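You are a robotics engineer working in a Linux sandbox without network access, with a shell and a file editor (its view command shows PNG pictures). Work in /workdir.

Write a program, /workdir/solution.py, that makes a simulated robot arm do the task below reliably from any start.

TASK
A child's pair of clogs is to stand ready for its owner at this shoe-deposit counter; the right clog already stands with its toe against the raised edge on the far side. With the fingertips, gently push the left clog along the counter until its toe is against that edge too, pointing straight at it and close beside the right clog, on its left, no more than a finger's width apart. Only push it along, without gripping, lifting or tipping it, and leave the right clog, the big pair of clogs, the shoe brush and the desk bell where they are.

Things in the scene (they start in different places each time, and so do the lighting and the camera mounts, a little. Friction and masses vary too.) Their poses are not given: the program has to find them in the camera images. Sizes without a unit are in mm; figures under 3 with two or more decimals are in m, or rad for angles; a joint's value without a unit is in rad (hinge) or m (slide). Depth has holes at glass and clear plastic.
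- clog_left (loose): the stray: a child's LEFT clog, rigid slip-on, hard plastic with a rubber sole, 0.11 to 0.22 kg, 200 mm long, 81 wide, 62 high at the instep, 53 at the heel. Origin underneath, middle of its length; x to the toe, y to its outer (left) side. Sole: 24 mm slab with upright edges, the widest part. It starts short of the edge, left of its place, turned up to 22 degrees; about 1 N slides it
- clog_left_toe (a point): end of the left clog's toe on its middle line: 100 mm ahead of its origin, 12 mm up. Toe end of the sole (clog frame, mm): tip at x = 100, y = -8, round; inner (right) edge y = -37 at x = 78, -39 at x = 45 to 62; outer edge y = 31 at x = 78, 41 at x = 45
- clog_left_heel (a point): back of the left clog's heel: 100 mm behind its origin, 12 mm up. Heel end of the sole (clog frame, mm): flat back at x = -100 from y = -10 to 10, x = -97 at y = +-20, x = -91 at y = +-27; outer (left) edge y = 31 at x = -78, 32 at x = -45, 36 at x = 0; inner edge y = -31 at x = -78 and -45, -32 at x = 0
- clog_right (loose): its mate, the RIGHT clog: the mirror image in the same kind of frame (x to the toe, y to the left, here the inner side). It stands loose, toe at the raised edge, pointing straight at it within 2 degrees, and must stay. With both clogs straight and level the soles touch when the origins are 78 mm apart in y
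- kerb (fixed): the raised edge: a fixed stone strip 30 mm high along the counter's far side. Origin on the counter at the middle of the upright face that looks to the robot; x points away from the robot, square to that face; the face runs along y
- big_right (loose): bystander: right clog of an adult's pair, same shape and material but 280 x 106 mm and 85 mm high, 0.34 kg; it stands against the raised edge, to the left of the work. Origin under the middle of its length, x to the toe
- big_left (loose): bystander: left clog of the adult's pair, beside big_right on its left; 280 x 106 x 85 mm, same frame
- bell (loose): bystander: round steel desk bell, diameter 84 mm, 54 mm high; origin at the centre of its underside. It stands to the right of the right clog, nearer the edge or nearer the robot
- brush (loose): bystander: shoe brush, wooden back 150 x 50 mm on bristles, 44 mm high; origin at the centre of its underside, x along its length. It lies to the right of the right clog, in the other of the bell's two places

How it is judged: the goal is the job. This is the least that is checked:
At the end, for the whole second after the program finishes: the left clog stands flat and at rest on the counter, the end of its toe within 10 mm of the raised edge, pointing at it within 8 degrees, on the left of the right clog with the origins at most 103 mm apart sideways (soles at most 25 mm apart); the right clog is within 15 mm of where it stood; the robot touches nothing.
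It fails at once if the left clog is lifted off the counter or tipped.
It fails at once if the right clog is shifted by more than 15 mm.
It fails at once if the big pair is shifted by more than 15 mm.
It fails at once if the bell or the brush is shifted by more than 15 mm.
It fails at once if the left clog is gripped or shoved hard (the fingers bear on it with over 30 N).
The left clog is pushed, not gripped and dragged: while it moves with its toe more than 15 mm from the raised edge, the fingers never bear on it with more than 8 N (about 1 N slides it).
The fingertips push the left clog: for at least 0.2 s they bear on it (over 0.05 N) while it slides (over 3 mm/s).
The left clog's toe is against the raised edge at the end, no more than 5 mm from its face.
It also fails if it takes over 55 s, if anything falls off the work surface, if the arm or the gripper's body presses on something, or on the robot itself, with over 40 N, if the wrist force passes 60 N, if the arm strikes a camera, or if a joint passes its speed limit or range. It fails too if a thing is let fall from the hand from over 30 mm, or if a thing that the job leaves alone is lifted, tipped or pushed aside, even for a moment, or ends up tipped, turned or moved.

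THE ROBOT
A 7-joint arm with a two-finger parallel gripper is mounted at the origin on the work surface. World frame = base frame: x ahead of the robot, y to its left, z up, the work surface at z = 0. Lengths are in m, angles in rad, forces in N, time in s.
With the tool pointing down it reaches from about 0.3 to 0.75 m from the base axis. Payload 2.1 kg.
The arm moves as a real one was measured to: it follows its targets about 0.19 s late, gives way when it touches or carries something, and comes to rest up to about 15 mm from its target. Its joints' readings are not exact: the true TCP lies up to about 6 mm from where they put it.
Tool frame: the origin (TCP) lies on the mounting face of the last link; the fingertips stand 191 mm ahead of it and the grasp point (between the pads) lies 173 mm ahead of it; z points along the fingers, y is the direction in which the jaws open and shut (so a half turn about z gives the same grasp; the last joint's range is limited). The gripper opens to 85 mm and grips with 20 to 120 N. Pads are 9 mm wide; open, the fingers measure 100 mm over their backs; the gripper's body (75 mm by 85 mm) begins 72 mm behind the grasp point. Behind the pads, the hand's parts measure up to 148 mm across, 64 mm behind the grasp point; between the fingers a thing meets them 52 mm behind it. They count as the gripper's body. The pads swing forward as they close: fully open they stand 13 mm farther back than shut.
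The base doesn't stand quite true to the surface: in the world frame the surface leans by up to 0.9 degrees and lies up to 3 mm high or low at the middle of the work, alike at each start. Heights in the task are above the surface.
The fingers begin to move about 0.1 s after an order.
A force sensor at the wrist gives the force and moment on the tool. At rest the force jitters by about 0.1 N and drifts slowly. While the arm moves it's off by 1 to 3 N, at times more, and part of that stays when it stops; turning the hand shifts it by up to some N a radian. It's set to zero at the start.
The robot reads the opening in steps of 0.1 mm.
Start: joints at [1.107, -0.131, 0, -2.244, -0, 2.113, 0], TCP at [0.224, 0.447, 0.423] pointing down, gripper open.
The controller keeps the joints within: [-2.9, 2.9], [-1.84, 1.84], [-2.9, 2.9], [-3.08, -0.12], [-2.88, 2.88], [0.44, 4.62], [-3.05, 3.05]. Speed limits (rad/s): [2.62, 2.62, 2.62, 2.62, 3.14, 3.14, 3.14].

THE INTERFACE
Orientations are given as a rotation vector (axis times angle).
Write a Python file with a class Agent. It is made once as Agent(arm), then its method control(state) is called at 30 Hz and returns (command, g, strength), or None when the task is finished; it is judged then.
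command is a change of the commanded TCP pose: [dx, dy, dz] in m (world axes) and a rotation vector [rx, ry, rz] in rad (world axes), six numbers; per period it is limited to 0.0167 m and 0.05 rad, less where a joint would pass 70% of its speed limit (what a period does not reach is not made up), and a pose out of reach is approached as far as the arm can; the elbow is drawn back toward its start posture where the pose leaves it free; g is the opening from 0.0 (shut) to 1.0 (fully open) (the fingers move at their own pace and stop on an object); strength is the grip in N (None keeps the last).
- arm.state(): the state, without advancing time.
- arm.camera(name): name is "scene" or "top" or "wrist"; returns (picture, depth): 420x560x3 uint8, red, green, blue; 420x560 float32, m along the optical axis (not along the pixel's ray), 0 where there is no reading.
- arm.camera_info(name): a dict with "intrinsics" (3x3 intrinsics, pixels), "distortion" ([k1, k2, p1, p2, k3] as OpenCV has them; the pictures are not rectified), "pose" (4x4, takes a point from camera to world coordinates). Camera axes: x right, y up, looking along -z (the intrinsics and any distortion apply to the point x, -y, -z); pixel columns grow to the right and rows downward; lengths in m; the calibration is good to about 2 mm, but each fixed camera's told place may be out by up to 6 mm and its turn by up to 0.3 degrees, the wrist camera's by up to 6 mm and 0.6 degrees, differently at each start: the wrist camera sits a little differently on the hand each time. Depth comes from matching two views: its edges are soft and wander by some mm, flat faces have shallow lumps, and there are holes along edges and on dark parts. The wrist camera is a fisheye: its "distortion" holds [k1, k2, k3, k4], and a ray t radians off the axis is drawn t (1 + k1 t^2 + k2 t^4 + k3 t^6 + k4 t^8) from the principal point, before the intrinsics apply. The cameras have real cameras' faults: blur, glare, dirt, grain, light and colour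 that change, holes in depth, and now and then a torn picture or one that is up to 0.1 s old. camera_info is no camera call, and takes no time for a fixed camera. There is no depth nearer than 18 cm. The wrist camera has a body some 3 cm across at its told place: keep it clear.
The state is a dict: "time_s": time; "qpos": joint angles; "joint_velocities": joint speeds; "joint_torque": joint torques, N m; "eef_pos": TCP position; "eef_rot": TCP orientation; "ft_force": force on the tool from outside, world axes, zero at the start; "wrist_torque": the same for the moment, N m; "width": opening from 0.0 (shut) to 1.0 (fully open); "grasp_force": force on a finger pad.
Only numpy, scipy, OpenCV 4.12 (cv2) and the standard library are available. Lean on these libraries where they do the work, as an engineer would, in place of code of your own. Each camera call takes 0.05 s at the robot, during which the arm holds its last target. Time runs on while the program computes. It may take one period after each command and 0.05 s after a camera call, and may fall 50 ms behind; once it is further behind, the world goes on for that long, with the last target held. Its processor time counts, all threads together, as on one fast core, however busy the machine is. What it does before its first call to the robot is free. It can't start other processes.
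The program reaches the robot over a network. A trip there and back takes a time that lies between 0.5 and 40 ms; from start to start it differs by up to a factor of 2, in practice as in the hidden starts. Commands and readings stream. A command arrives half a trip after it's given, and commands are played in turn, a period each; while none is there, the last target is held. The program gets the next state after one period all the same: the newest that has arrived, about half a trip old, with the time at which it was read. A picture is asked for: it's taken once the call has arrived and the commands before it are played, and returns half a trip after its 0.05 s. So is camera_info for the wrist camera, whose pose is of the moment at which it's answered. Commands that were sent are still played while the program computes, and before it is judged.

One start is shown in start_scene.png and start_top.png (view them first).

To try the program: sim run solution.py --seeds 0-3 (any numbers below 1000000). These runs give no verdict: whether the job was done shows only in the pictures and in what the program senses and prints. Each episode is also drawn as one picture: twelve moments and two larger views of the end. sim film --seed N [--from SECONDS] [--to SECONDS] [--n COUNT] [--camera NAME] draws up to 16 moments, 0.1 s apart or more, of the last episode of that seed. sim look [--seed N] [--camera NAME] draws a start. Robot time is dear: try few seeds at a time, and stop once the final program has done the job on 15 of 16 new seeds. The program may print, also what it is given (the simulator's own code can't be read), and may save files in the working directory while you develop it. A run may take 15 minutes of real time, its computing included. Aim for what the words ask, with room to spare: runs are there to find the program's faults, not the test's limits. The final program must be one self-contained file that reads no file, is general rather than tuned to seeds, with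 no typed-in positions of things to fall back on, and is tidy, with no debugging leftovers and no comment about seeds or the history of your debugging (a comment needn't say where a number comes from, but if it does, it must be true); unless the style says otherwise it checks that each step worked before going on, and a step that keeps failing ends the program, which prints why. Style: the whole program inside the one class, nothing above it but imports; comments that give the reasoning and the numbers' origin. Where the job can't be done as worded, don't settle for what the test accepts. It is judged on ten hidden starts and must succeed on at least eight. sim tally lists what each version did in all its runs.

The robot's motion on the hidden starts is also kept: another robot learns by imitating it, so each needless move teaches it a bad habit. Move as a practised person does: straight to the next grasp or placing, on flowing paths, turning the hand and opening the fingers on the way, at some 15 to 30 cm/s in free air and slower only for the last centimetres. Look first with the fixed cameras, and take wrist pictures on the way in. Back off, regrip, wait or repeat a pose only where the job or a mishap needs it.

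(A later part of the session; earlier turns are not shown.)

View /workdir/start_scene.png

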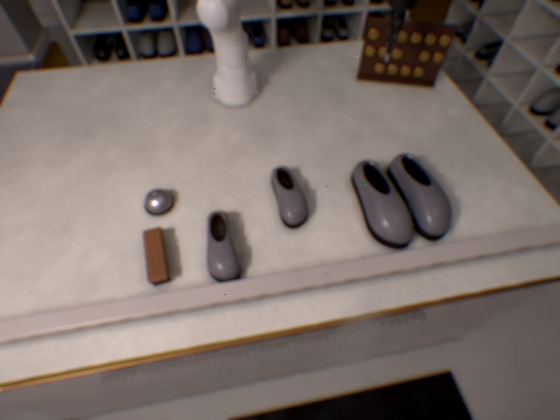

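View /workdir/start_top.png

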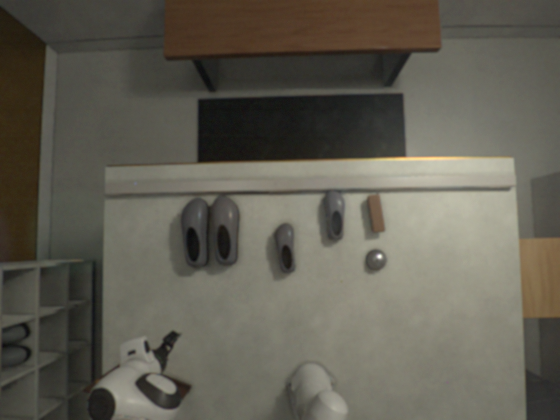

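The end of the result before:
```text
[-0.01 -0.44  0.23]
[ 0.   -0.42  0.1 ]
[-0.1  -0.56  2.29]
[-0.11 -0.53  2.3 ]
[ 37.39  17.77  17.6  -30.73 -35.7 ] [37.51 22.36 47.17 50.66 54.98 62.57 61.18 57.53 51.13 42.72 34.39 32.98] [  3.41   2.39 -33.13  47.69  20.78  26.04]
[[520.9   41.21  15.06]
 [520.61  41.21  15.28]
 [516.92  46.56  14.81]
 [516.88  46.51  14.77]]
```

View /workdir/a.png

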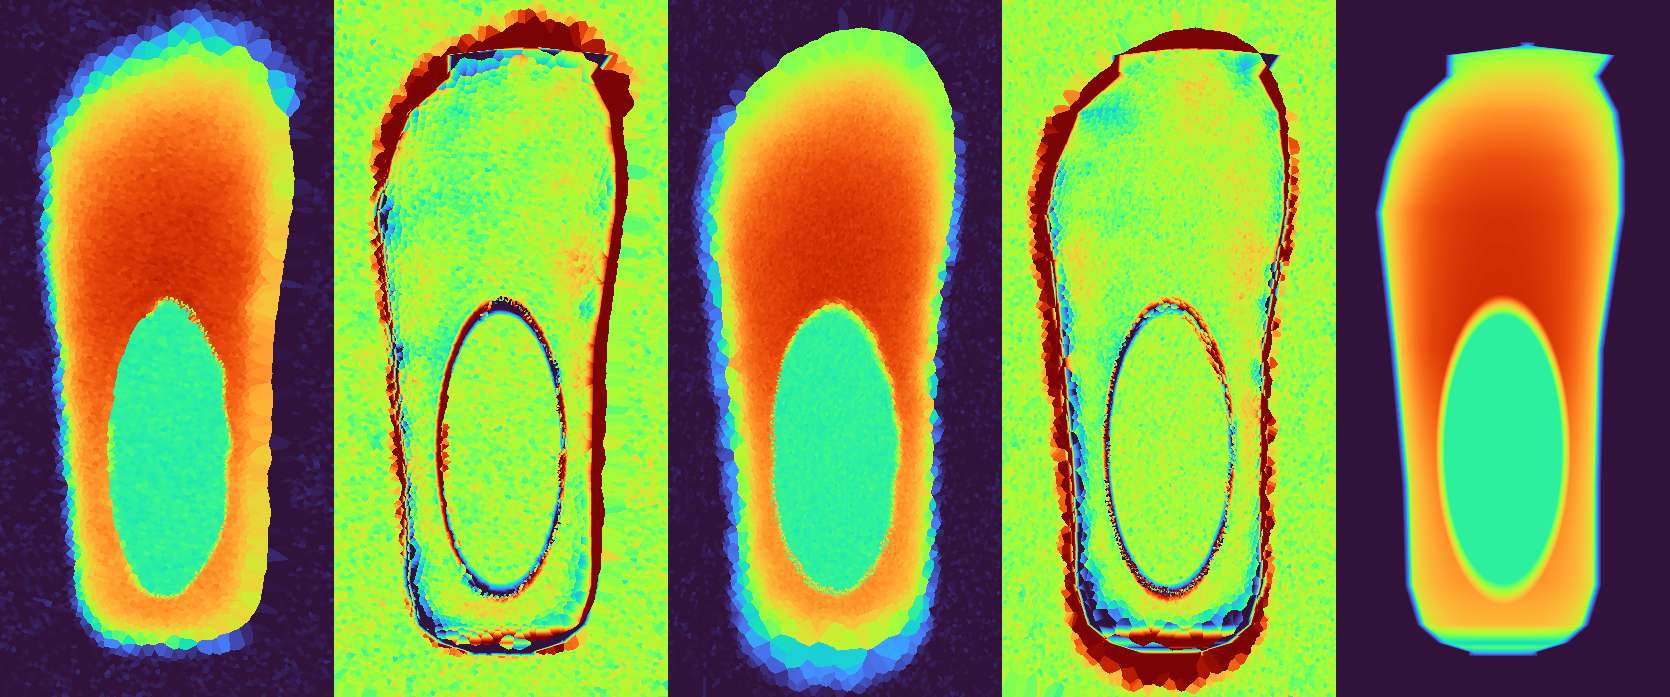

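```bash
cd /workdir; cat > per.py <<'E'
import pickle,numpy as np,cv2,time
from scipy.optimize import least_squares
from scipy.ndimage import distance_transform_edt
np.set_printoptions(precision=1,suppress=True,linewidth=200)
def model():
    xs=[-100,-97,-91,-78,-45,0,45,62,78,90,97,100]
    y,x=np.mgrid[-60:61,-120:121].astype(float)
    o=np.interp(x,xs,[10,20,27,31,32,36,41,38,31,19,6,-6]);i=np.interp(x,xs,[-10,-20,-27,-31,-31,-32,-39,-39,-37,-30,-20,-10])
    h=np.interp(x,xs,[24,38,48,52,55,62,61,57,50,41,32,24]);p=np.interp(x,[-80,60],[3.4,2.4])
    u=np.clip(abs(2*y-o-i)/(o-i),0,1)
    z=24+(h-24)*(1-u**p)**(1/p)
    z[np.hypot((x+34)/48,y/21)<1]=26
    z[(u>=1)|(abs(x)>100)]=0
    return cv2.GaussianBlur(z.astype(np.float32),(0,0),.8)
M=model()
class Cam:
    def __init__(s,info,dep):
        u,v=np.meshgrid(np.arange(560.),np.arange(420.));s.info=info
        n=cv2.undistortPoints(np.stack([u,v],-1).reshape(-1,1,2),info['intrinsics'],info['distortion']).reshape(420,560,2)
        T=info['pose'];s.ray=np.dstack([n[...,0],-n[...,1],-np.ones((420,560))])@T[:3,:3].T;s.o=T[:3,3]*1e3
        P=(s.o+s.ray*dep[...,None]*1e3)[::3,::3].reshape(-1,3)
        P=P[(P[:,0]>250)&(P[:,0]<720)&(abs(P[:,1])<400)&(abs(P[:,2])<30)]
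        A=np.c_[P[:,:2]-[550,0],np.ones(len(P))];k=np.ones(len(P),bool)
        for t in (12,8,5,5): c=np.linalg.lstsq(A[k],P[k,2],rcond=None)[0];k=abs(A@c-P[:,2])<t
        s.c=c;s.h0=s.o[2]-(s.o[:2]-[550,0])@c[:2]-c[2];s.dh=s.ray[...,2]-s.ray[...,:2]@c[:2]
        s.g=(s.ray[...,:2]/s.dh[...,None]).astype(np.float32);s.xy=(s.o[:2]-s.g*s.h0).astype(np.float32)
    def h(s,dep): return np.where(dep>0,s.h0+s.dh*dep*1e3,np.nan).astype(np.float32)
LV=np.arange(2,66,4,dtype=np.float32)[::-1,None,None]
def render(X,Y,p,side):
    c,s=np.float32(np.cos(p[2])),np.float32(np.sin(p[2]));dx,dy=X-np.float32(p[0]),Y-np.float32(p[1])
    w=X.shape[-1]
    H=cv2.remap(M,(c*dx+s*dy+120).reshape(-1,w),(side*(c*dy-s*dx)+60).reshape(-1,w),cv2.INTER_LINEAR).reshape(X.shape)
    return np.maximum.accumulate(np.clip(H-LV+2,0,4),0).sum(0)
def fit(cam,dep,p,side,sig=1.3,dil=0,full=False):
    mid=cam.xy+cam.g*30-p[:2]
    near=(abs(mid@[np.cos(p[2]),np.sin(p[2])])<135)&(abs(mid@[-np.sin(p[2]),np.cos(p[2])])<65)&(cam.dh<0)
    x,y,w,h=cv2.boundingRect(near.astype(np.uint8));roi=np.s_[y:y+h,x:x+w]
    X=cam.xy[roi][...,0]+cam.g[roi][...,0]*LV;Y=cam.xy[roi][...,1]+cam.g[roi][...,1]*LV
    ob=cam.h(dep)[roi];ok=near[roi]&np.isfinite(ob)
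    def r(q):
        z=render(X,Y,[q[0],q[1],q[2]/60],side)
        if dil: z=z*(1-dil)+dil*cv2.dilate(z,cv2.getStructuringElement(cv2.MORPH_CROSS,(3,3)))
        return (cv2.GaussianBlur(z,(0,0),sig)-ob)[ok].astype(float)
    def jac(q):
        r0=r(q);return np.stack([(r(q+e*.7)-r0)/.7 for e in np.eye(4)[:3]]+[np.ones(len(r0))],1)
    o=least_squares(lambda q:r(q)+q[3],np.r_[p[:2],p[2]*60,0],jac,loss='cauchy',f_scale=5,max_nfev=15,xtol=1e-4,ftol=1e-3)
    q=np.array([o.x[0],o.x[1],o.x[2]/60])
    return (q,o.cost/ok.sum(),o.nfev,o.x[3])
def find(cam,dep):
    h=cam.h(dep);P=cam.xy+cam.g*h[...,None];ok=np.isfinite(h)&(h<120)&(h>-20)
    b=[np.arange(250,900,5),np.arange(-500,500,5)]
    n=np.histogram2d(*P[ok].T,b)[0];t=np.histogram2d(*P[ok].T,b,weights=h[ok])[0]
    Z=(cv2.GaussianBlur(t,(0,0),.7)/(cv2.GaussianBlur(n,(0,0),.7)+1e-6)).astype(np.float32)
    X,Y=np.mgrid[-22:23,-16:17].astype(np.float32)*5;S=[];yaws=np.radians(np.arange(-30,31,6))
    for a in yaws:
        T=render(X+0*LV,Y+0*LV,[0,0,a],1);S.append(cv2.matchTemplate(Z,T,cv2.TM_SQDIFF))
    S=np.array(S);out=[]
    for _ in range(3):
        k,i,j=np.unravel_index(S.argmin(),S.shape);out.append((np.array([b[0][i+22]+2.5,b[1][j+16]+2.5,yaws[k]]),np.sqrt(S.min()/X.size)));S[:,max(0,i-25):i+25,max(0,j-12):j+12]=1e12
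    return out
if __name__=='__main__':
  for k in range(6):
    d=pickle.load(open(f'data/g{k}.pkl','rb'));cams={n:Cam(d[n+'_info'],d[n][0][1]) for n in('top','scene')}
    f=find(cams['top'],d['top'][0][1]);print(k,[(p*[1,1,57.3],round(float(s),1)) for p,s in f])
    Rr,L=sorted([p for p,s in f[:2]],key=lambda p:p[1])
    for n,c in cams.items():
        print(' ',n,'plane',c.c*[5730,5730,1])
        for p,side in((L,1),(Rr,-1)):
            t=time.time();o=[fit(c,x[1],p,side) for x in d[n]]
            print('    ',*[a[0]*[1,1,57.3] for a in o],np.array([a[1:] for a in o]).mean(0),'%.3f'%((time.time()-t)/3))
E
python3 per.py
```

```text
0 [(array([517.5,  47.5,  12. ]), 6.6), (array([ 637.5, -117.5,    0. ]), 8.5), (array([ 442.5, -267.5,   12. ]), 15.6)]
  top plane [-3.4 34.6  0.7]
     [518.8  50.   13.4] [518.7  49.   13.1] [518.8  49.7  13.4] [ 4.5  7.3 -0.3] 0.056
     [ 642.1 -113.9   -1.6] [ 642.  -114.1   -1.4] [ 641.3 -114.5   -0.7] [ 9.1  6.3 -0.5] 0.043
  scene plane [-28.4  51.5  -3.8]
     [509.3  51.9  13.8] [510.2  51.4  12.9] [510.3  51.3  13.4] [ 2.9  7.7 -0. ] 0.113
     [ 634.4 -110.8   -1.3] [ 634.5 -110.8   -1.7] [ 635.2 -110.8   -0.9] [ 9.8  8.  -0.2] 0.117
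1 [(array([572.5, 107.5,  24. ]), 6.1), (array([647.5, -72.5,   0. ]), 8.5), (array([ 637.5, -247.5,    0. ]), 16.3)]
  top plane [-29.9  27.8  -0.3]
     [573.  105.9  23.8] [572.1 105.6  24.8] [572.4 105.3  24.6] [ 4.3  6.3 -0.2] 0.056
     [651.6 -69.7   0.2] [649.5 -70.   -0.4] [652.2 -70.    0.1] [9.2 6.  0.5] 0.039
  scene plane [-15.8  52.    1.3]
     [570.  104.2  24.7] [568.5 104.4  24.4] [567.9 104.1  24. ] [ 3.   6.3 -0.2] 0.120
     [648.9 -70.6   0.6] [648.9 -71.1   0.5] [649.  -70.9   0.7] [8.5 5.7 0.1] 0.089
2 [(array([517.5, -37.5,   6. ]), 6.7), (array([ 632.5, -227.5,    0. ]), 9.1), (array([ 432.5, -392.5,    6. ]), 15.8)]
  top plane [-21.9   1.2   1. ]
     [515.6 -38.9   8. ] [517.  -39.4   7.3] [515.5 -39.6   7.3] [4.4 6.7 0.3] 0.042
     [ 635.8 -223.6    0.4] [ 634.3 -223.2    1.9] [ 636.7 -224.2    2.2] [ 9.6  7.  -0.4] 0.043
  scene plane [-10.8  22.6  -1.4]
     [516.4 -36.5   8.9] [515.4 -36.3   8.4] [516.3 -36.7   8.5] [ 3.1  6.7 -0.1] 0.082
     [ 636.5 -220.6    0.5] [ 636.5 -220.3    0.2] [ 636.8 -220.1   -0. ] [ 8.7  7.  -0.2] 0.090
3 [(array([537.5,   2.5,  24. ]), 6.3), (array([ 642.5, -172.5,    0. ]), 9.5), (array([ 637.5, -327.5,   12. ]), 15.6)]
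  top plane [-19.2  61.8  -9.4]
     [540.5   3.8  24.1] [541.2   3.7  23.2] [540.1   3.7  24. ] [4.7 7.  0.1] 0.069
     [ 644.7 -169.     1.1] [ 645.2 -169.2    0.8] [ 645.8 -169.     0.9] [9.9 8.3 0.6] 0.045
  scene plane [-4.2 42.2 -9.7]
     [543.9  -1.   22.8] [545.2  -1.3  23.1] [543.5  -0.9  23.3] [ 2.9  7.  -0.3] 0.099
     [ 650.2 -174.7    1.4] [ 649.7 -175.     1.5] [ 649.9 -175.3    2.1] [7.7 6.  0. ] 0.098
4 [(array([527.5, -82.5,  18. ]), 6.9), (array([ 652.5, -232.5,    0. ]), 9.1), (array([ 632.5, -392.5,   12. ]), 15.9)]
  top plane [-9.8 32.6 -6.5]
     [529.4 -79.9  15.5] [530.7 -79.4  15.3] [529.5 -81.2  16.3] [ 4.6  6.3 -0.6] 0.074
     [ 657.  -232.4   -2.8] [ 656.1 -231.    -1.7] [ 655.5 -230.3   -1.7] [ 9.6  4.7 -0.9] 0.051
  scene plane [-19.8  20.5   3.6]
     [534.1 -84.1  17.1] [533.7 -84.6  17.5] [533.3 -84.6  18.8] [ 2.9  6.3 -0.4] 0.126
     [ 659.4 -231.1   -0.1] [ 660.  -230.9   -0.6] [ 660.3 -231.4   -0.1] [ 7.6  4.7 -0.2] 0.087
5 [(array([537.5,  82.5,  30. ]), 6.7), (array([ 652.5, -112.5,    0. ]), 8.7), (array([ 647.5, -267.5,    6. ]), 16.1)]
  top plane [-19.4  38.2  -7.5]
     [537.3  80.3  28.3] [535.8  79.9  30. ] [535.8  79.1  28.9] [ 4.7  7.3 -0.3] 0.080
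     [ 657.4 -111.4    0.9] [ 655.7 -111.     0.3] [ 657.1 -111.8    0.1] [9.3 6.7 0.9] 0.044
  scene plane [-37.2  20.6   2.3]
     [533.3  79.   27.5] [533.1  78.6  27.8] [532.9  78.4  27.4] [2.6 6.3 0.4] 0.086
     [ 653.4 -112.7    0.9] [ 653.9 -113.     2. ] [ 653.2 -112.6    0.9] [8.3 4.  0.5] 0.059
```

```bash
cd /workdir; cat > solution.py <<'E'
from types import SimpleNamespace

import cv2
import numpy as np
from scipy.interpolate import BSpline
from scipy.optimize import least_squares
from scipy.spatial.transform import Rotation
from scipy.stats import siegelslopes


class Agent:
    """Pushes the stray left clog beside its mate in two strokes.

    1. Both fingertips, wide open, on the sole's outer edge: two contacts either side of the
       centre of friction make the clog follow the hand, so one stroke turns it straight and
       brings it into its lane.
    2. Both fingertips, nearly shut, on the flat of the heel: along the lane until the toe is
       felt to meet the kerb.

    The scene camera looks from beyond the kerb, so the hand never hides the clog from it. It
    steers both strokes by where the clog is relative to its mate, which cancels the errors of
    the camera's mount and of the joint readings.

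    Units are mm, rad, s and N. A clog pose is (x, y, yaw). A hand pose is (x, y, z, yaw, lean,
    opening) of the point between the fingertips; yaw is the direction in which it pushes.
    """

    PERIOD = 1 / 30
    LAG = 0.19              # the arm follows its targets this late (task sheet)
    PICTURE_PAUSE = 0.08    # targets are held for a picture's 0.05 s plus a network trip
    DEADLINE = 50.0         # leaves time to withdraw within the 55 s allowed
    ATTEMPTS = 3

    HALF_LENGTH = 100.0
    KERB_HEIGHT = 30.0
    SOLES_TOUCH = 78.0      # origins this far apart sideways (task sheet)
    SOLE_GAP = 9.0          # aim: half way between touching and an 18 mm finger
    FINGER_WIDTH = 18.0
    # Pushed at the heel, the clog turns about a point r^2 / 100 ahead of its origin, where
    # r is the sole's radius of gyration, about 55 mm.
    PIVOT = 30.0

    TIP_HEIGHT = 13.0       # about the middle of the 24 mm sole: room for height errors both ways
    LEAN = np.radians(10)   # the tips lead, so the wider links above stay off the clog's upper
    # Hand poses in the clog's frame when touching: the edge plus half a 9 mm pad. The open tips
    # meet the outer edge at x = -46 and 46, where y = 32 and 41: a slope of 0.098.
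    SIDE = np.array([0.0, 41.0, -np.pi / 2 + 0.098])
    HEEL = np.array([-104.5, 0.0, 0.0])
    HEEL_OPENING = 20 / 85  # a tip on each end of the heel's 20 mm flat
    STANDOFF = 24.0         # more than the camera and joint errors together

    AIR_SPEED = 280.0
    PUSH_SPEED = 70.0
    TOUCH_SPEED = 14.0
    KERB_FORCE = 2.5        # rise over the sliding force that means the toe has arrived
    BLOCKED_FORCE = 6.0     # sliding takes about 1 N and the moving sensor errs by up to 3 N

    # Heights at which camera rays are tested against the clog's shape, top down.
    LEVEL_STEP = 8.0
    LEVELS = np.arange(60, 0, -8, dtype=np.float32)[:, None, None]

    class Failure(Exception):
        """A step that cannot be made to work."""

    def __init__(self, arm):
        cv2.setNumThreads(1)    # processor time counts over all threads
        self.arm = arm
        self.shape = self.clog_shape()
        self.top = self.make_view("top")
        self.scene = self.make_view("scene")
        self.program = self.run()

    def control(self, state):
        self.state = state
        return next(self.program, None)

    # ------------------------------------------------------------------ the job

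    def run(self):
        self.start_servo()
        try:
            self.survey()
            yield from self.place_clog()
            print("Done: " + self.describe())
        except self.Failure as failure:
            print(f"Stopped: {failure}")
            yield from self.withdraw()

    def place_clog(self):
        """One pass does the job; a stroke is repeated only if its check fails."""
        for _ in range(self.ATTEMPTS):
            if not self.in_lane():
                yield from self.reach(self.SIDE, 1.0)
                yield from self.push_side()
                self.look_at_rest()
                if not self.in_lane():
                    yield from self.withdraw()
                    continue
                yield from self.round_heel()
            else:
                yield from self.reach(self.HEEL, self.HEEL_OPENING)
            felt_kerb = yield from self.push_heel()
            yield from self.withdraw()
            self.look_at_rest(pictures=2)
            # The camera alone cannot tell a gap of a millimetre or two from none; the touch can.
            if felt_kerb and self.errors(self.clog)[0] > -4 and self.in_lane():
                return
        raise self.Failure(f"not in place after {self.ATTEMPTS} attempts: {self.describe()}")

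    def errors(self, clog):
        """How far a clog pose is ahead of, left of and turned from the goal."""
        return self.relative(self.goal, clog)

    def in_lane(self):
        _, left, turn = self.errors(self.clog)
        return self.SOLE_GAP + left < self.FINGER_WIDTH - 2 and abs(turn) < np.radians(5)

    def describe(self):
        ahead, left, turn = self.errors(self.clog)
        return (f"toe {-ahead:.1f} mm from the kerb, soles {self.SOLE_GAP + left:.1f} mm apart, "
                f"turned {np.degrees(turn):.1f} degrees")

    def hand_at(self, contact, opening, back=0.0, height=TIP_HEIGHT):
        """The hand pose `back` mm short of a contact pose given in the clog's frame."""
        x, y, yaw = self.compose(self.compose(self.clog, contact), [-back, 0, 0])
        return np.array([x + self.offset[0], y + self.offset[1], height, yaw, self.LEAN, opening])

    def reach(self, contact, opening):
        """Arc over the clogs (85 mm at most) and swing in low, already moving toward the sole."""
        above = self.hand_at(contact, opening, self.STANDOFF + 20, 170.0)
        midway = (self.target + above) / 2
        midway[2] = max(self.target[2], above[2])
        yield from self.glide([midway, above,
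                               self.hand_at(contact, opening, self.STANDOFF + 16),
                               self.hand_at(contact, opening, self.STANDOFF - 4)],
                              end_speed=self.PUSH_SPEED * 0.7)

    def round_heel(self):
        """Sweep from the outer edge round to the heel, turning and closing on the way."""
        corners = [([-8, 72, -1.45], 0.95, 20.0), ([-90, 80, -1.05], 0.5, 28.0),
                   ([-150, 45, -0.45], self.HEEL_OPENING, 22.0)]
        points = [self.hand_at(pose, opening, height=z) for pose, opening, z in corners]
        points += [self.hand_at(self.HEEL, self.HEEL_OPENING, self.STANDOFF + back)
                   for back in (20, -4)]
        yield from self.glide(points, end_speed=self.PUSH_SPEED * 0.7)

    def withdraw(self):
        """Back off the sole first and then rise, so that the tips cannot drag it up."""
        yaw = self.target[3]
        back = np.array([-np.cos(yaw), -np.sin(yaw), 0, 0, 0, 0])
        up = np.array([0, 0, 1, 0, 0, 0])
        yield from self.glide([self.target + 22 * back, self.target + 35 * back + 70 * up],
                              guarded=False)

    def push_side(self):
        """Carry the clog into its lane, turning it straight on the way."""
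        _, left, turn = self.errors(self.clog)
        touch = self.hand_at(self.SIDE, 1.0)[[0, 1, 3]]
        # Gain some ground toward the kerb too, 0.2 rad off the edge's mean normal at most, so
        # the tips don't slip; but leave the heel stroke 40 mm.
        ahead = self.errors(self.clog)[0]
        gain = np.clip(left * np.tan(turn / 2 + 0.098 + 0.2), 0, max(0.0, -ahead - 40))
        lane = self.compose(self.goal, [ahead + gain, 0, 0])
        nominal = self.compose(lane, self.SIDE) + np.r_[self.offset, 0]
        end, ends, holds = nominal, [], []
        rest_force = self.force.copy()
        speed, looked = self.PUSH_SPEED * 0.7, self.now

        while self.relative(end, self.planar(self.measured))[0] < -1.0:
            here = self.planar(self.target)
            short = -self.relative(touch, here)[0]
            remaining = max(0.0, -self.relative(end, here)[0])
            look = short < -10 and self.now - looked > 0.3
            wanted = np.clip(2.5 * remaining, self.TOUCH_SPEED, self.PUSH_SPEED)
            speed = min(wanted, speed + 3)
            step = min(remaining, speed * self.step_time(look))
            if short > 0 and remaining > short:
                here = self.compose(here, [step, 0, 0])
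            elif remaining > 0:
                # The turn is finished 12 mm early, so both tips bear at the end.
                here[:2] += (end - here)[:2] * step / remaining
                here[2] += (end - here)[2] * step / max(remaining - 12, 8)
            yield self.follow(np.r_[here[:2], self.TIP_HEIGHT, here[2], self.LEAN, 1.0])
            self.check_free(rest_force)
            if look:
                looked = self.now
                hand = self.look_while_pushing(self.SIDE)
                if hand is not None:
                    # Where the hand must end if the clog keeps its present place on the tips.
                    holds.append(self.relative(self.clog, hand - np.r_[self.offset, 0]))
                    lane = self.compose(self.goal, [self.errors(self.clog)[0], 0, 0])
                    ends.append(self.relative(lane, self.compose(lane, holds[-1])))
                    hold = np.median(holds[-3:], axis=0)
                    change = hold - self.SIDE
                    end = self.compose(nominal, [-change[1], 0, np.clip(change[2], -0.12, 0.12)])

        # Touching the edge shows how far the arm's and the camera's ideas of "left" differ.
        if holds:
            error = np.median(holds[-3:], axis=0)[1] - self.SIDE[1]
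            self.offset += error * np.array([-np.sin(self.goal[2]), np.cos(self.goal[2])])

    def push_heel(self):
        """Push the clog down its lane; returns whether the toe was felt to meet the kerb."""
        ahead, _, _ = self.errors(self.clog)
        here = self.relative(self.goal, self.planar(self.target))
        # Hand poses here are in the goal's frame; `end` is the hand's when the toe arrives.
        touch = self.relative(self.goal, self.planar(self.hand_at(self.HEEL, 0)))
        end, arrivals = touch - [ahead, 0, 0], []
        rest_force, sliding = self.force.copy(), []
        speed, looked = self.PUSH_SPEED * 0.7, self.now

        while True:
            remaining = end[0] - self.relative(self.goal, self.planar(self.measured))[0]
            push = -self.force[:2] @ [np.cos(self.goal[2]), np.sin(self.goal[2])]
            sliding.append(push)
            if remaining < 12 and push - np.median(sliding[-30:]) > self.KERB_FORCE:
                # Drop the lead that the target has on the arm, or the force would go on rising.
                self.target[:2] = self.measured[:2]
                return True
            if remaining < -10:
                return False
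            if remaining > 12:
                self.check_free(rest_force)

            # No pictures over the last millimetres: the force must be read every period.
            look = self.now - looked > 0.3 and here[0] > touch[0] + 5 and remaining > 7
            wanted = np.clip(2.5 * (end[0] - here[0]), self.TOUCH_SPEED, self.PUSH_SPEED)
            speed = min(wanted, speed + 3)
            step = speed * self.step_time(look)
            # Steering of at most 1 in 5 keeps the tips from slipping across the heel.
            limit = step * np.array([0.2, 0.004])
            here += np.r_[step, np.clip((end - here)[1:], -limit, limit)]
            x, y, yaw = self.compose(self.goal, here)
            yield self.follow(np.array([x, y, self.TIP_HEIGHT, yaw, self.LEAN, self.HEEL_OPENING]))
            if look:
                looked = self.now
                hand = self.look_while_pushing(self.HEEL)
                if hand is not None:
                    hand = self.relative(self.goal, hand)
                    ahead, left, turn = self.errors(self.clog)
                    arrivals.append(hand[0] - ahead)
                    # As with a trailer: swing the heel until the clog points back into its lane,
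                    # and straight again as it arrives.
                    heading = np.clip(-(left + self.PIVOT * turn) / 100, -0.05, 0.05)
                    swing = heading * np.clip(-ahead / 40 - 0.3, 0, 1) - turn
                    end = np.array([np.median(arrivals[-3:]),
                                    hand[1] - 0.7 * swing * (self.HALF_LENGTH + self.PIVOT),
                                    np.clip(hand[2] + 0.7 * swing, -0.15, 0.15)])

    def check_free(self, rest_force):
        if np.linalg.norm(self.force - rest_force) > self.BLOCKED_FORCE:
            raise self.Failure("something resists the push before the kerb")
        if self.now > self.DEADLINE:
            raise self.Failure("out of time")

    # ------------------------------------------------------------------ motion

    def start_servo(self):
        self.readings, self.targets = [], []
        self.force = np.zeros(3)
        self.read_arm(self.state)
        self.target = self.measured.copy()
        self.trim = np.zeros(6)
        self.sent = (self.state["eef_pos"] * 1000, Rotation.from_rotvec(self.state["eef_rot"]))
        self.owed = 0.0

    @staticmethod
    def finger_length(opening):
        """191 mm shut and 13 mm less fully open (task sheet); the pads swing on an arc."""
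        return 191 - 13 * opening ** 2

    def read_arm(self, state):
        self.now = state["time_s"]
        rotation = Rotation.from_rotvec(state["eef_rot"])
        tips = state["eef_pos"] * 1000 + rotation.apply([0, 0, self.finger_length(state["width"])])
        yaw, pitch, _ = rotation.as_euler("ZYX")
        self.measured = np.r_[tips, yaw, -pitch, state["width"]]
        self.readings.append(np.r_[self.now, self.measured])
        self.force = (self.force + state["ft_force"]) / 2

    def follow(self, target):
        """The command for one period that takes the hand to `target`.

        Joint friction leaves the arm some mm off its targets, so its error against the delayed
        targets is integrated into a trim. At speed that error mostly shows how inexact the delay
        is, so it is trusted less.
        """
        self.read_arm(self.state)
        self.target = target
        self.targets.append(np.r_[self.now, target])
        past = self.replay(self.targets, self.now - self.LAG + np.linspace(-0.14, 0.14, 5))
        rate = np.abs(past[-1] - past[0]) / 0.28
        trust = 1 / (1 + (np.r_[[np.linalg.norm(rate[:3]) / 120] * 3, rate[3] / 0.4]) ** 2)
        error = (past.mean(axis=0) - self.measured)[:4]
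        limit = np.array([15, 15, 15, 0.05])
        self.trim[:4] = np.clip(self.trim[:4] + 3.0 * self.PERIOD * trust * error, -limit, limit)

        x, y, z, yaw, lean, opening = target + self.trim
        rotation = Rotation.from_euler("ZYX", [yaw, -lean, np.pi])
        position = [x, y, z] - rotation.apply([0, 0, self.finger_length(opening)])
        move = position - self.sent[0]
        turn = (rotation * self.sent[1].inv()).as_rotvec()
        # Stay inside the controller's limits per period, as it would not make up the excess.
        move *= 16.5 / max(16.5, np.linalg.norm(move))
        turn *= 0.0495 / max(0.0495, np.linalg.norm(turn))
        self.sent = (self.sent[0] + move, Rotation.from_rotvec(turn) * self.sent[1])
        return np.r_[move / 1000, turn], float(np.clip(opening, 0, 1)), 20.0

    @staticmethod
    def replay(history, times):
        """Rows of a time-stamped history, interpolated at the given times."""
        rows = np.array(history[-30:])
        return np.stack([np.interp(times, rows[:, 0], column) for column in rows.T[1:]], axis=-1)

    def step_time(self, picture_follows):
        """Time this period must cover: a picture's pause is made up half before, half after."""
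        extra = self.PICTURE_PAUSE / 2 * picture_follows
        duration, self.owed = self.PERIOD + extra + self.owed, extra
        return duration

    def glide(self, points, end_speed=0.0, guarded=True):
        """Move along the B-spline that has the present target and `points` as control points."""
        points = np.array([self.target, *points])
        degree = min(3, len(points) - 1)
        knots = np.r_[[0] * degree, np.linspace(0, 1, len(points) - degree + 1), [1] * degree]
        path = BSpline(knots, points, degree)(np.linspace(0, 1, 200))
        steps = np.diff(path, axis=0)
        # A turn counts as the distance that takes as long at 1.35 rad/s (the limit is 1.5).
        lengths = np.maximum(np.linalg.norm(steps[:, :3], axis=1),
                             np.linalg.norm(steps[:, 3:5], axis=1) * self.AIR_SPEED / 1.35)
        marks = np.r_[0, np.cumsum(lengths)]
        acceleration, done, speed = 600.0, 0.0, 0.0
        rest_force = self.force.copy()
        while done < marks[-1]:
            braking = np.sqrt(end_speed ** 2 + acceleration * (marks[-1] - done))
            speed = min(speed + acceleration * self.PERIOD, self.AIR_SPEED, braking)
            done += speed * self.PERIOD
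            yield self.follow(np.array([np.interp(done, marks, column) for column in path.T]))
            if guarded and np.linalg.norm(self.force - rest_force) > 2 * self.BLOCKED_FORCE:
                raise self.Failure("the hand met something on its way")

    # ------------------------------------------------------------------ planar poses

    @staticmethod
    def planar(hand):
        return hand[[0, 1, 3]]

    @staticmethod
    def compose(frame, pose):
        """A pose given in `frame`, in world coordinates."""
        c, s = np.cos(frame[2]), np.sin(frame[2])
        return frame + np.array([c * pose[0] - s * pose[1], s * pose[0] + c * pose[1], pose[2]])

    @staticmethod
    def relative(frame, pose):
        """A pose given in world coordinates, in `frame`."""
        c, s = np.cos(frame[2]), np.sin(frame[2])
        x, y, yaw = pose - frame
        return np.array([c * x + s * y, c * y - s * x, yaw])

    # ------------------------------------------------------------------ seeing

    def survey(self):
        """Find both clogs and the kerb from the start pose, where the arm hides nothing."""
        for _ in range(self.ATTEMPTS):
            top, scene = (self.level(view, self.arm.camera(view.name)[1])
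                          for view in (self.top, self.scene))
            guesses = self.find_clogs([(self.top, top), (self.scene, scene)])
            if guesses is None:
                continue
            self.mate, self.clog = guesses
            self.kerb = self.find_kerb(scene)
            if self.kerb is None:
                continue
            mate = self.fit_clog(self.scene, scene, self.mate, mirrored=True)
            clog = self.fit_clog(self.scene, scene, self.clog)
            if mate is None or clog is None:
                continue
            self.mate, self.clog = mate, clog
            lane = self.relative(self.kerb, mate)[1] + self.SOLES_TOUCH + self.SOLE_GAP
            self.goal = self.compose(self.kerb, [-self.HALF_LENGTH, lane, 0])
            # Poses are kept as the scene camera sees them, and `offset` takes them to the arm's
            # frame. The two cameras err independently, so their mean is the best first guess.
            from_top = self.fit_clog(self.top, top, clog)
            self.offset = np.zeros(2) if from_top is None else (from_top - clog)[:2] / 2
            return
        raise self.Failure("the two small clogs and the kerb were not found")

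    def look_at_rest(self, pictures=1):
        poses = []
        for _ in range(pictures + self.ATTEMPTS):
            heights = self.heights(self.scene, self.arm.camera("scene")[1])
            pose = self.fit_clog(self.scene, heights, self.clog)
            if pose is not None:
                poses.append(pose)
            if len(poses) == pictures:
                self.clog = np.mean(poses, axis=0)
                return
        raise self.Failure("lost sight of the left clog")

    def look_while_pushing(self, contact):
        """Update the clog's pose; returns the hand's at that moment, or None for a bad picture."""
        heights = self.heights(self.scene, self.arm.camera("scene")[1])
        self.read_arm(self.arm.state())
        hand = self.planar(self.replay(self.readings, self.now - 0.05))
        guess = self.compose(hand, self.relative(contact, np.zeros(3))) - np.r_[self.offset, 0]
        pose = self.fit_clog(self.scene, heights, guess)
        if pose is None:
            return None
        self.clog = pose
        return hand

    def make_view(self, name):
        """A fixed camera's place and its pixels' rays (per unit of depth) in the world."""
        info = self.arm.camera_info(name)
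        pixels = np.dstack(np.meshgrid(np.arange(560.0), np.arange(420.0))).reshape(-1, 1, 2)
        x, y = cv2.undistortPoints(pixels, info["intrinsics"], info["distortion"]).reshape(-1, 2).T
        rays = np.c_[x, -y, -np.ones_like(x)] @ info["pose"][:3, :3].T
        return SimpleNamespace(name=name, info=info, place=info["pose"][:3, 3] * 1000,
                               rays=rays.reshape(420, 560, 3).astype(np.float32))

    def level(self, view, depth):
        """Fit the counter's plane as this camera sees it; returns the picture's heights above it.

        Afterwards a pixel's ray passes over view.foot + h * view.slant at height h.
        """
        points = (view.place + view.rays[::5, ::5] * depth[::5, ::5, None] * 1000).reshape(-1, 3)
        in_reach = (points[:, 0] > 200) & (np.hypot(*points.T[:2]) < 800)
        points = points[in_reach & (np.abs(points[:, 2]) < 25)]
        if len(points) < 200:
            raise self.Failure(f"the {view.name} camera does not show the counter")
        design = np.c_[points[:, :2], np.ones(len(points))]
        plane = least_squares(lambda p: design @ p - points[:, 2], np.zeros(3), lambda p: design.copy(),
                              loss="cauchy", f_scale=3, x_scale="jac").x
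        view.altitude = float(view.place[2] - plane @ np.r_[view.place[:2], 1])
        view.descent = np.minimum(view.rays @ np.float32([-plane[0], -plane[1], 1]), -0.01)
        view.slant = view.rays[..., :2] / view.descent[..., None]
        view.foot = np.float32(view.place[:2]) - view.altitude * view.slant
        return self.heights(view, depth)

    @staticmethod
    def heights(view, depth):
        return np.where(depth > 0, view.altitude + view.descent * depth * 1000, np.nan)

    @staticmethod
    def clog_shape():
        """Height map of the left clog at 1 mm a pixel, its origin at column 120, row 60.

        The outline is the task sheet's, filled in by eye at the toe. The upper (a superellipse
        over the 24 mm sole) and its opening are rounded from a fit to wrist-camera depth.
        """
        y, x = np.mgrid[-60:61, -120:121]
        outer, inner, ridge = (
            np.interp(x, [-100, -97, -91, -78, -45, 0, 45, 62, 78, 90, 97, 100], row) for row in (
                [10, 20, 27, 31, 32, 36, 41, 38, 31, 19, 6, -6],
                [-10, -20, -27, -31, -31, -32, -39, -39, -37, -30, -20, -10],
                [24, 38, 48, 52, 55, 62, 61, 57, 50, 41, 32, 24]))
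        across = np.minimum(np.abs(2 * y - outer - inner) / (outer - inner), 1)
        power = np.interp(x, [-80, 60], [3.4, 2.4])
        shape = 24 + (ridge - 24) * (1 - across ** power) ** (1 / power)
        shape[np.hypot((x + 34) / 48, y / 21) < 1] = 26
        shape[(across == 1) | (np.abs(x) > 100)] = 0
        return cv2.GaussianBlur(shape.astype(np.float32), (0, 0), 0.8)

    def clog_heights(self, x, y, pose, mirrored=False):
        """Height of a clog at `pose` over the points (x, y)."""
        c, s, px, py = np.float32([np.cos(pose[2]), np.sin(pose[2]), pose[0], pose[1]])
        dx, dy = (x - px).reshape(-1, x.shape[-1]), (y - py).reshape(-1, x.shape[-1])
        shape = self.shape[::-1].copy() if mirrored else self.shape
        return cv2.remap(shape, c * dx + s * dy + 120, c * dy - s * dx + 60,
                         cv2.INTER_LINEAR).reshape(x.shape)

    def trace(self, solid):
        """Height at which rays first meet something, given its height under each of LEVELS."""
        filled = np.clip(solid - self.LEVELS + self.LEVEL_STEP / 2, 0, self.LEVEL_STEP)
        for level in range(1, len(filled)):
            np.maximum(filled[level], filled[level - 1], out=filled[level])
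        return filled.sum(axis=0)

    def find_clogs(self, pictures):
        """Rough poses (right, left) of the small clogs, by matching on a height map of the reach."""
        cell = 5
        edges = [np.arange(200, 901, cell), np.arange(-600, 601, cell)]
        count = total = 0
        for view, heights in pictures:
            usable = (heights > -20) & (heights < 120)
            z = heights[usable]
            x, y = (view.foot[usable] + view.slant[usable] * z[:, None]).T
            count = count + np.histogram2d(x, y, edges)[0]
            total = total + np.histogram2d(x, y, edges, weights=z)[0]
        relief = np.float32(cv2.GaussianBlur(total, (0, 0), 0.8)
                            / (cv2.GaussianBlur(count, (0, 0), 0.8) + 1e-6))
        x, y = np.mgrid[-22:23, -16:17].astype(np.float32) * cell
        yaws = np.radians(np.arange(-36, 37, 6))
        misfit = np.array([cv2.matchTemplate(relief, self.clog_heights(x, y, [0, 0, yaw]),
                                             cv2.TM_SQDIFF) for yaw in yaws]) / x.size
        poses = []
        for _ in range(2):
            k, i, j = np.unravel_index(misfit.argmin(), misfit.shape)
            if misfit[k, i, j] > 14 ** 2:   # measured: clogs under 10 mm rms, other things over 15
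                return None
            poses.append(np.array([edges[0][i + 22] + cell / 2, edges[1][j + 16] + cell / 2, yaws[k]]))
            misfit[:, max(0, i - 25):i + 25, max(0, j - 12):j + 12] = np.inf
        return sorted(poses, key=lambda pose: pose[1])

    def find_kerb(self, heights):
        """Frame on the kerb's face, from the near rim of its top on either side of the mate's toe."""
        x, y = np.moveaxis(self.scene.foot + self.scene.slant * self.KERB_HEIGHT, -1, 0)
        toe = self.compose(self.mate, [self.HALF_LENGTH, 0, 0])
        near = (np.abs(x - toe[0]) < 30) & np.isfinite(heights)
        x, y, z = x[near], y[near], heights[near]
        rim = []
        for middle in toe[1] + np.arange(-300, 401, 20):
            strip = np.abs(y - middle) < 10
            high = z[strip] > self.KERB_HEIGHT / 2
            # A strip with a clog in it is high nearly all along, or higher than the kerb.
            if len(high) > 50 and 0.2 < high.mean() < 0.8 and z[strip].max() < 40:
                rim.append((middle, np.quantile(x[strip], 1 - high.mean())))
        if len(rim) < 8:
            return None
        along, across = np.transpose(rim)
        slope, intercept = siegelslopes(across, along)
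        return np.array([intercept + slope * toe[1], toe[1], -np.arctan(slope)])

    def fit_clog(self, view, heights, guess, mirrored=False):
        """The pose at which the clog's shape, drawn as this camera would see it, best explains the
        picture; None if it doesn't explain it (a torn picture, a hidden clog)."""
        corners = [np.r_[self.compose(guess, [x, y, 0])[:2], z]
                   for x in (-120, 120) for y in (-55, 55) for z in (0, 60)]
        window = np.zeros(heights.shape, np.uint8)
        cv2.fillConvexPoly(window, cv2.convexHull(self.project(view, corners)), 1)
        column, row, width, height = cv2.boundingRect(window)
        box = np.s_[row:row + height, column:column + width]
        area = np.count_nonzero(window)
        if area == 0:
            return None
        # Leave out the fingers and, by its height, the rest of the hand.
        x, y, z, yaw, _, opening = self.measured
        for side in (-1, 1):
            tip = self.compose(np.array([x, y, yaw]), [0, side * (opening * 42.5 + 4), 0])
            root = self.compose(tip, [-80 * np.sin(self.LEAN), 0, 0])
            ends = self.project(view, [np.r_[tip[:2], z], np.r_[root[:2], z + 80]])
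            cv2.line(window, tuple(ends[0].tolist()), tuple(ends[1].tolist()), 0, 9)
        seen = heights[box]
        hand = cv2.dilate(np.uint8(seen > 75), np.ones((7, 7), np.uint8))
        used = (window[box] > 0) & (hand == 0) & np.isfinite(seen)
        if used.sum() < 0.5 * area:
            return None
        seen = seen[used]

        x, y = (view.foot[box][..., k] + view.slant[box][..., k] * self.LEVELS for k in (0, 1))
        beyond = (x - self.kerb[0]) * np.cos(self.kerb[2]) + (y - self.kerb[1]) * np.sin(self.kerb[2])
        others = np.float32(np.clip(beyond / 4 + 0.5, 0, 1) * self.KERB_HEIGHT)
        if not mirrored:
            others = np.maximum(others, self.clog_heights(x, y, self.mate, mirrored=True))
        others = self.trace(others)
        scale = np.array([1, 1, 1 / 60])    # a unit of each moves the outline about 1 mm

        def misfit(change):
            drawn = self.trace(self.clog_heights(x, y, guess + change * scale, mirrored))
            soft = cv2.GaussianBlur(np.maximum(drawn, others), (0, 0), 1.3)     # depth edges are soft
            return np.float64(soft[used] - seen)

        def slopes(change):
            here = misfit(change)
            return np.stack([misfit(change + unit) - here for unit in np.eye(3)], axis=1)

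        fit = least_squares(misfit, np.zeros(3), slopes, loss="soft_l1", f_scale=4, x_scale=10,
                            ftol=3e-3, max_nfev=9)
        self.last_fit = fit
        return guess + fit.x * scale if np.mean(np.abs(fit.fun) > 10) < 0.2 else None

    @staticmethod
    def project(view, points):
        """Pixels (column, row) of world points."""
        local = (np.array(points) - view.place) @ view.info["pose"][:3, :3] * [1, -1, -1]
        pixels, _ = cv2.projectPoints(local, np.zeros(3), np.zeros(3), view.info["intrinsics"],
                                      view.info["distortion"])
        return np.int32(np.round(pixels.reshape(-1, 2)))
E
cat > off.py <<'E'
import pickle,numpy as np,time
from solution import Agent
np.set_printoptions(precision=1,suppress=True,linewidth=200)
class Arm:
    def __init__(s,d): s.d=d;s.k=0
    def camera_info(s,n): return s.d[n+'_info']
    def camera(s,n): return s.d[n][s.k]
D=[1,1,57.3]
for k in range(6):
    d=pickle.load(open(f'data/g{k}.pkl','rb'));arm=Arm(d)
    t=time.process_time();a=Agent(arm);print('init %.2f'%(time.process_time()-t));a.state=d['state'];a.start_servo()
    for arm.k in range(3):
        t=time.process_time();a.survey();print(k,a.clog*D,a.mate*D,a.kerb*D,a.relative(a.kerb,a.mate)*D,a.offset,'%.2f'%(time.process_time()-t))
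    h=a.heights(a.scene,d['scene'][2][1])
    for e in ([3,3,.03],[-12,10,.1],[10,-14,-.1],[20,0,0]):
        t=time.process_time();p=a.fit_clog(a.scene,h,a.clog+e);print('    ',None if p is None else (p-a.clog)*D,a.last_fit.nfev,'%.3f %.3f'%(np.mean(abs(a.last_fit.fun)>10),time.process_time()-t),end='')
    print()
E
OMP_NUM_THREADS=1 python3 off.py
```

```text
init 0.35
0 [509.6  51.9  13.8] [ 634.  -110.9   -1.3] [ 738.8 -112.5   -0.3] [-104.8    1.1   -1. ] [ 4.7 -1.1] 0.34
0 [509.8  51.5  13.3] [ 634.4 -110.7   -1.6] [ 739.2 -112.5   -0.2] [-104.8    1.5   -1.4] [ 4.4 -1.2] 0.31
0 [509.8  51.4  13.5] [ 634.7 -110.9   -1. ] [ 739.7 -112.5   -0.2] [-105.     1.2   -0.8] [ 4.6 -1. ] 0.34
     [-0.1 -0.   0. ] 7 0.017 0.054     [-0.  -0.  -0.1] 9 0.018 0.063     [0. 0. 0.] 9 0.018 0.057     [ 0.2 -0.1 -0.1] 9 0.017 0.090
init 0.37
1 [569.4 103.9  24.2] [648.2 -70.6   0.5] [754.4 -72.5  -0.1] [-106.2    1.7    0.6] [1.8 0.9] 0.40
1 [568.2 104.   24.4] [648.9 -71.2   0.5] [754.  -72.5  -0. ] [-105.1    1.3    0.6] [2.  0.8] 0.31
1 [567.5 103.8  23.9] [648.6 -70.9   0.7] [753.5 -72.5  -0.2] [-104.9    1.3    0.9] [2.5 0.7] 0.32
     [0.2 0.1 0.2] 5 0.018 0.046     [0.3 0.  0.2] 7 0.019 0.071     [0.3 0.1 0.3] 9 0.019 0.096     [0.3 0.1 0.3] 9 0.019 0.088
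init 0.37
2 [516.4 -36.4   8.9] [ 635.9 -220.5    0.2] [ 740.2 -222.5    0. ] [-104.3    2.     0.2] [-0.4 -1.2] 0.37
2 [516.4 -36.4   8.8] [ 636.3 -220.2    0.1] [ 739.9 -222.5   -0. ] [-103.6    2.3    0.1] [ 0.5 -1.5] 0.32
2 [516.1 -36.6   8.5] [ 636.2 -220.3   -0.1] [ 740.1 -222.5   -0.1] [-103.9    2.1   -0.1] [-0.4 -1.5] 0.31
     [-0.2 -0.  -0.1] 9 0.022 0.062     [ 0. -0.  0.] 8 0.024 0.075     [ 0.  -0.   0.1] 9 0.024 0.063     [-0.  -0.   0.1] 8 0.024 0.068
init 0.34
3 [544.2  -1.3  22.8] [ 650.  -174.8    1.3] [ 753.4 -172.5    0. ] [-103.4   -2.3    1.3] [-1.8  2.5] 0.48
3 [544.6  -1.4  22.9] [ 649.3 -175.1    1.4] [ 753.7 -172.5    0.1] [-104.5   -2.5    1.3] [-1.8  2.7] 0.32
3 [543.4  -1.3  23.3] [ 649.5 -175.4    2. ] [ 754.  -177.5    0.2] [-104.4    2.5    1.8] [-1.6  2.6] 0.35
     [-0. -0.  0.] 6 0.012 0.075     [0.  0.  0.1] 9 0.013 0.082     [ 0.  -0.   0.1] 9 0.012 0.081     [-0.  -0.   0.1] 7 0.012 0.067
init 0.35
4 [533.8 -84.1  17.1] [ 659.3 -231.2   -0.2] [ 764.6 -232.5    0.3] [-105.3    2.    -0.5] [-2.1  2.2] 0.42
4 [533.7 -84.5  17.5] [ 659.7 -231.    -0.5] [ 764.6 -232.5    0.3] [-105.     2.1   -0.8] [-1.5  2.4] 0.31
4 [532.8 -84.5  18.8] [ 660.  -231.4   -0.1] [ 764.  -232.5    0.3] [-104.     1.7   -0.5] [-1.5  1.8] 0.28
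     [0.2 0.1 0. ] 8 0.010 0.065     [ 0.1  0.  -0. ] 9 0.010 0.081     [-0.1 -0.  -0. ] 8 0.011 0.053     [-0.1  0.   0. ] 7 0.010 0.082
init 0.35
5 [532.6  79.2  27. ] [ 653.1 -112.6    0.8] [ 759.9 -112.5   -0.1] [-106.8   -0.3    0.9] [2.4 0.5] 0.46
5 [533.3  78.8  27.5] [ 654.3 -112.9    1.8] [ 760.4 -112.5   -0. ] [-106.1   -0.4    1.8] [1.1 0.5] 0.29
5 [533.1  78.4  27.2] [ 653.3 -112.9    1. ] [ 760.2 -112.5   -0.2] [-106.9   -0.6    1.1] [1.2 0.2] 0.30
     [-0. -0. -0.] 4 0.006 0.045     [ 0.  0. -0.] 9 0.006 0.069     [-0.1 -0.1 -0. ] 9 0.006 0.073     [-0.  0.  0.] 8 0.005 0.095
```

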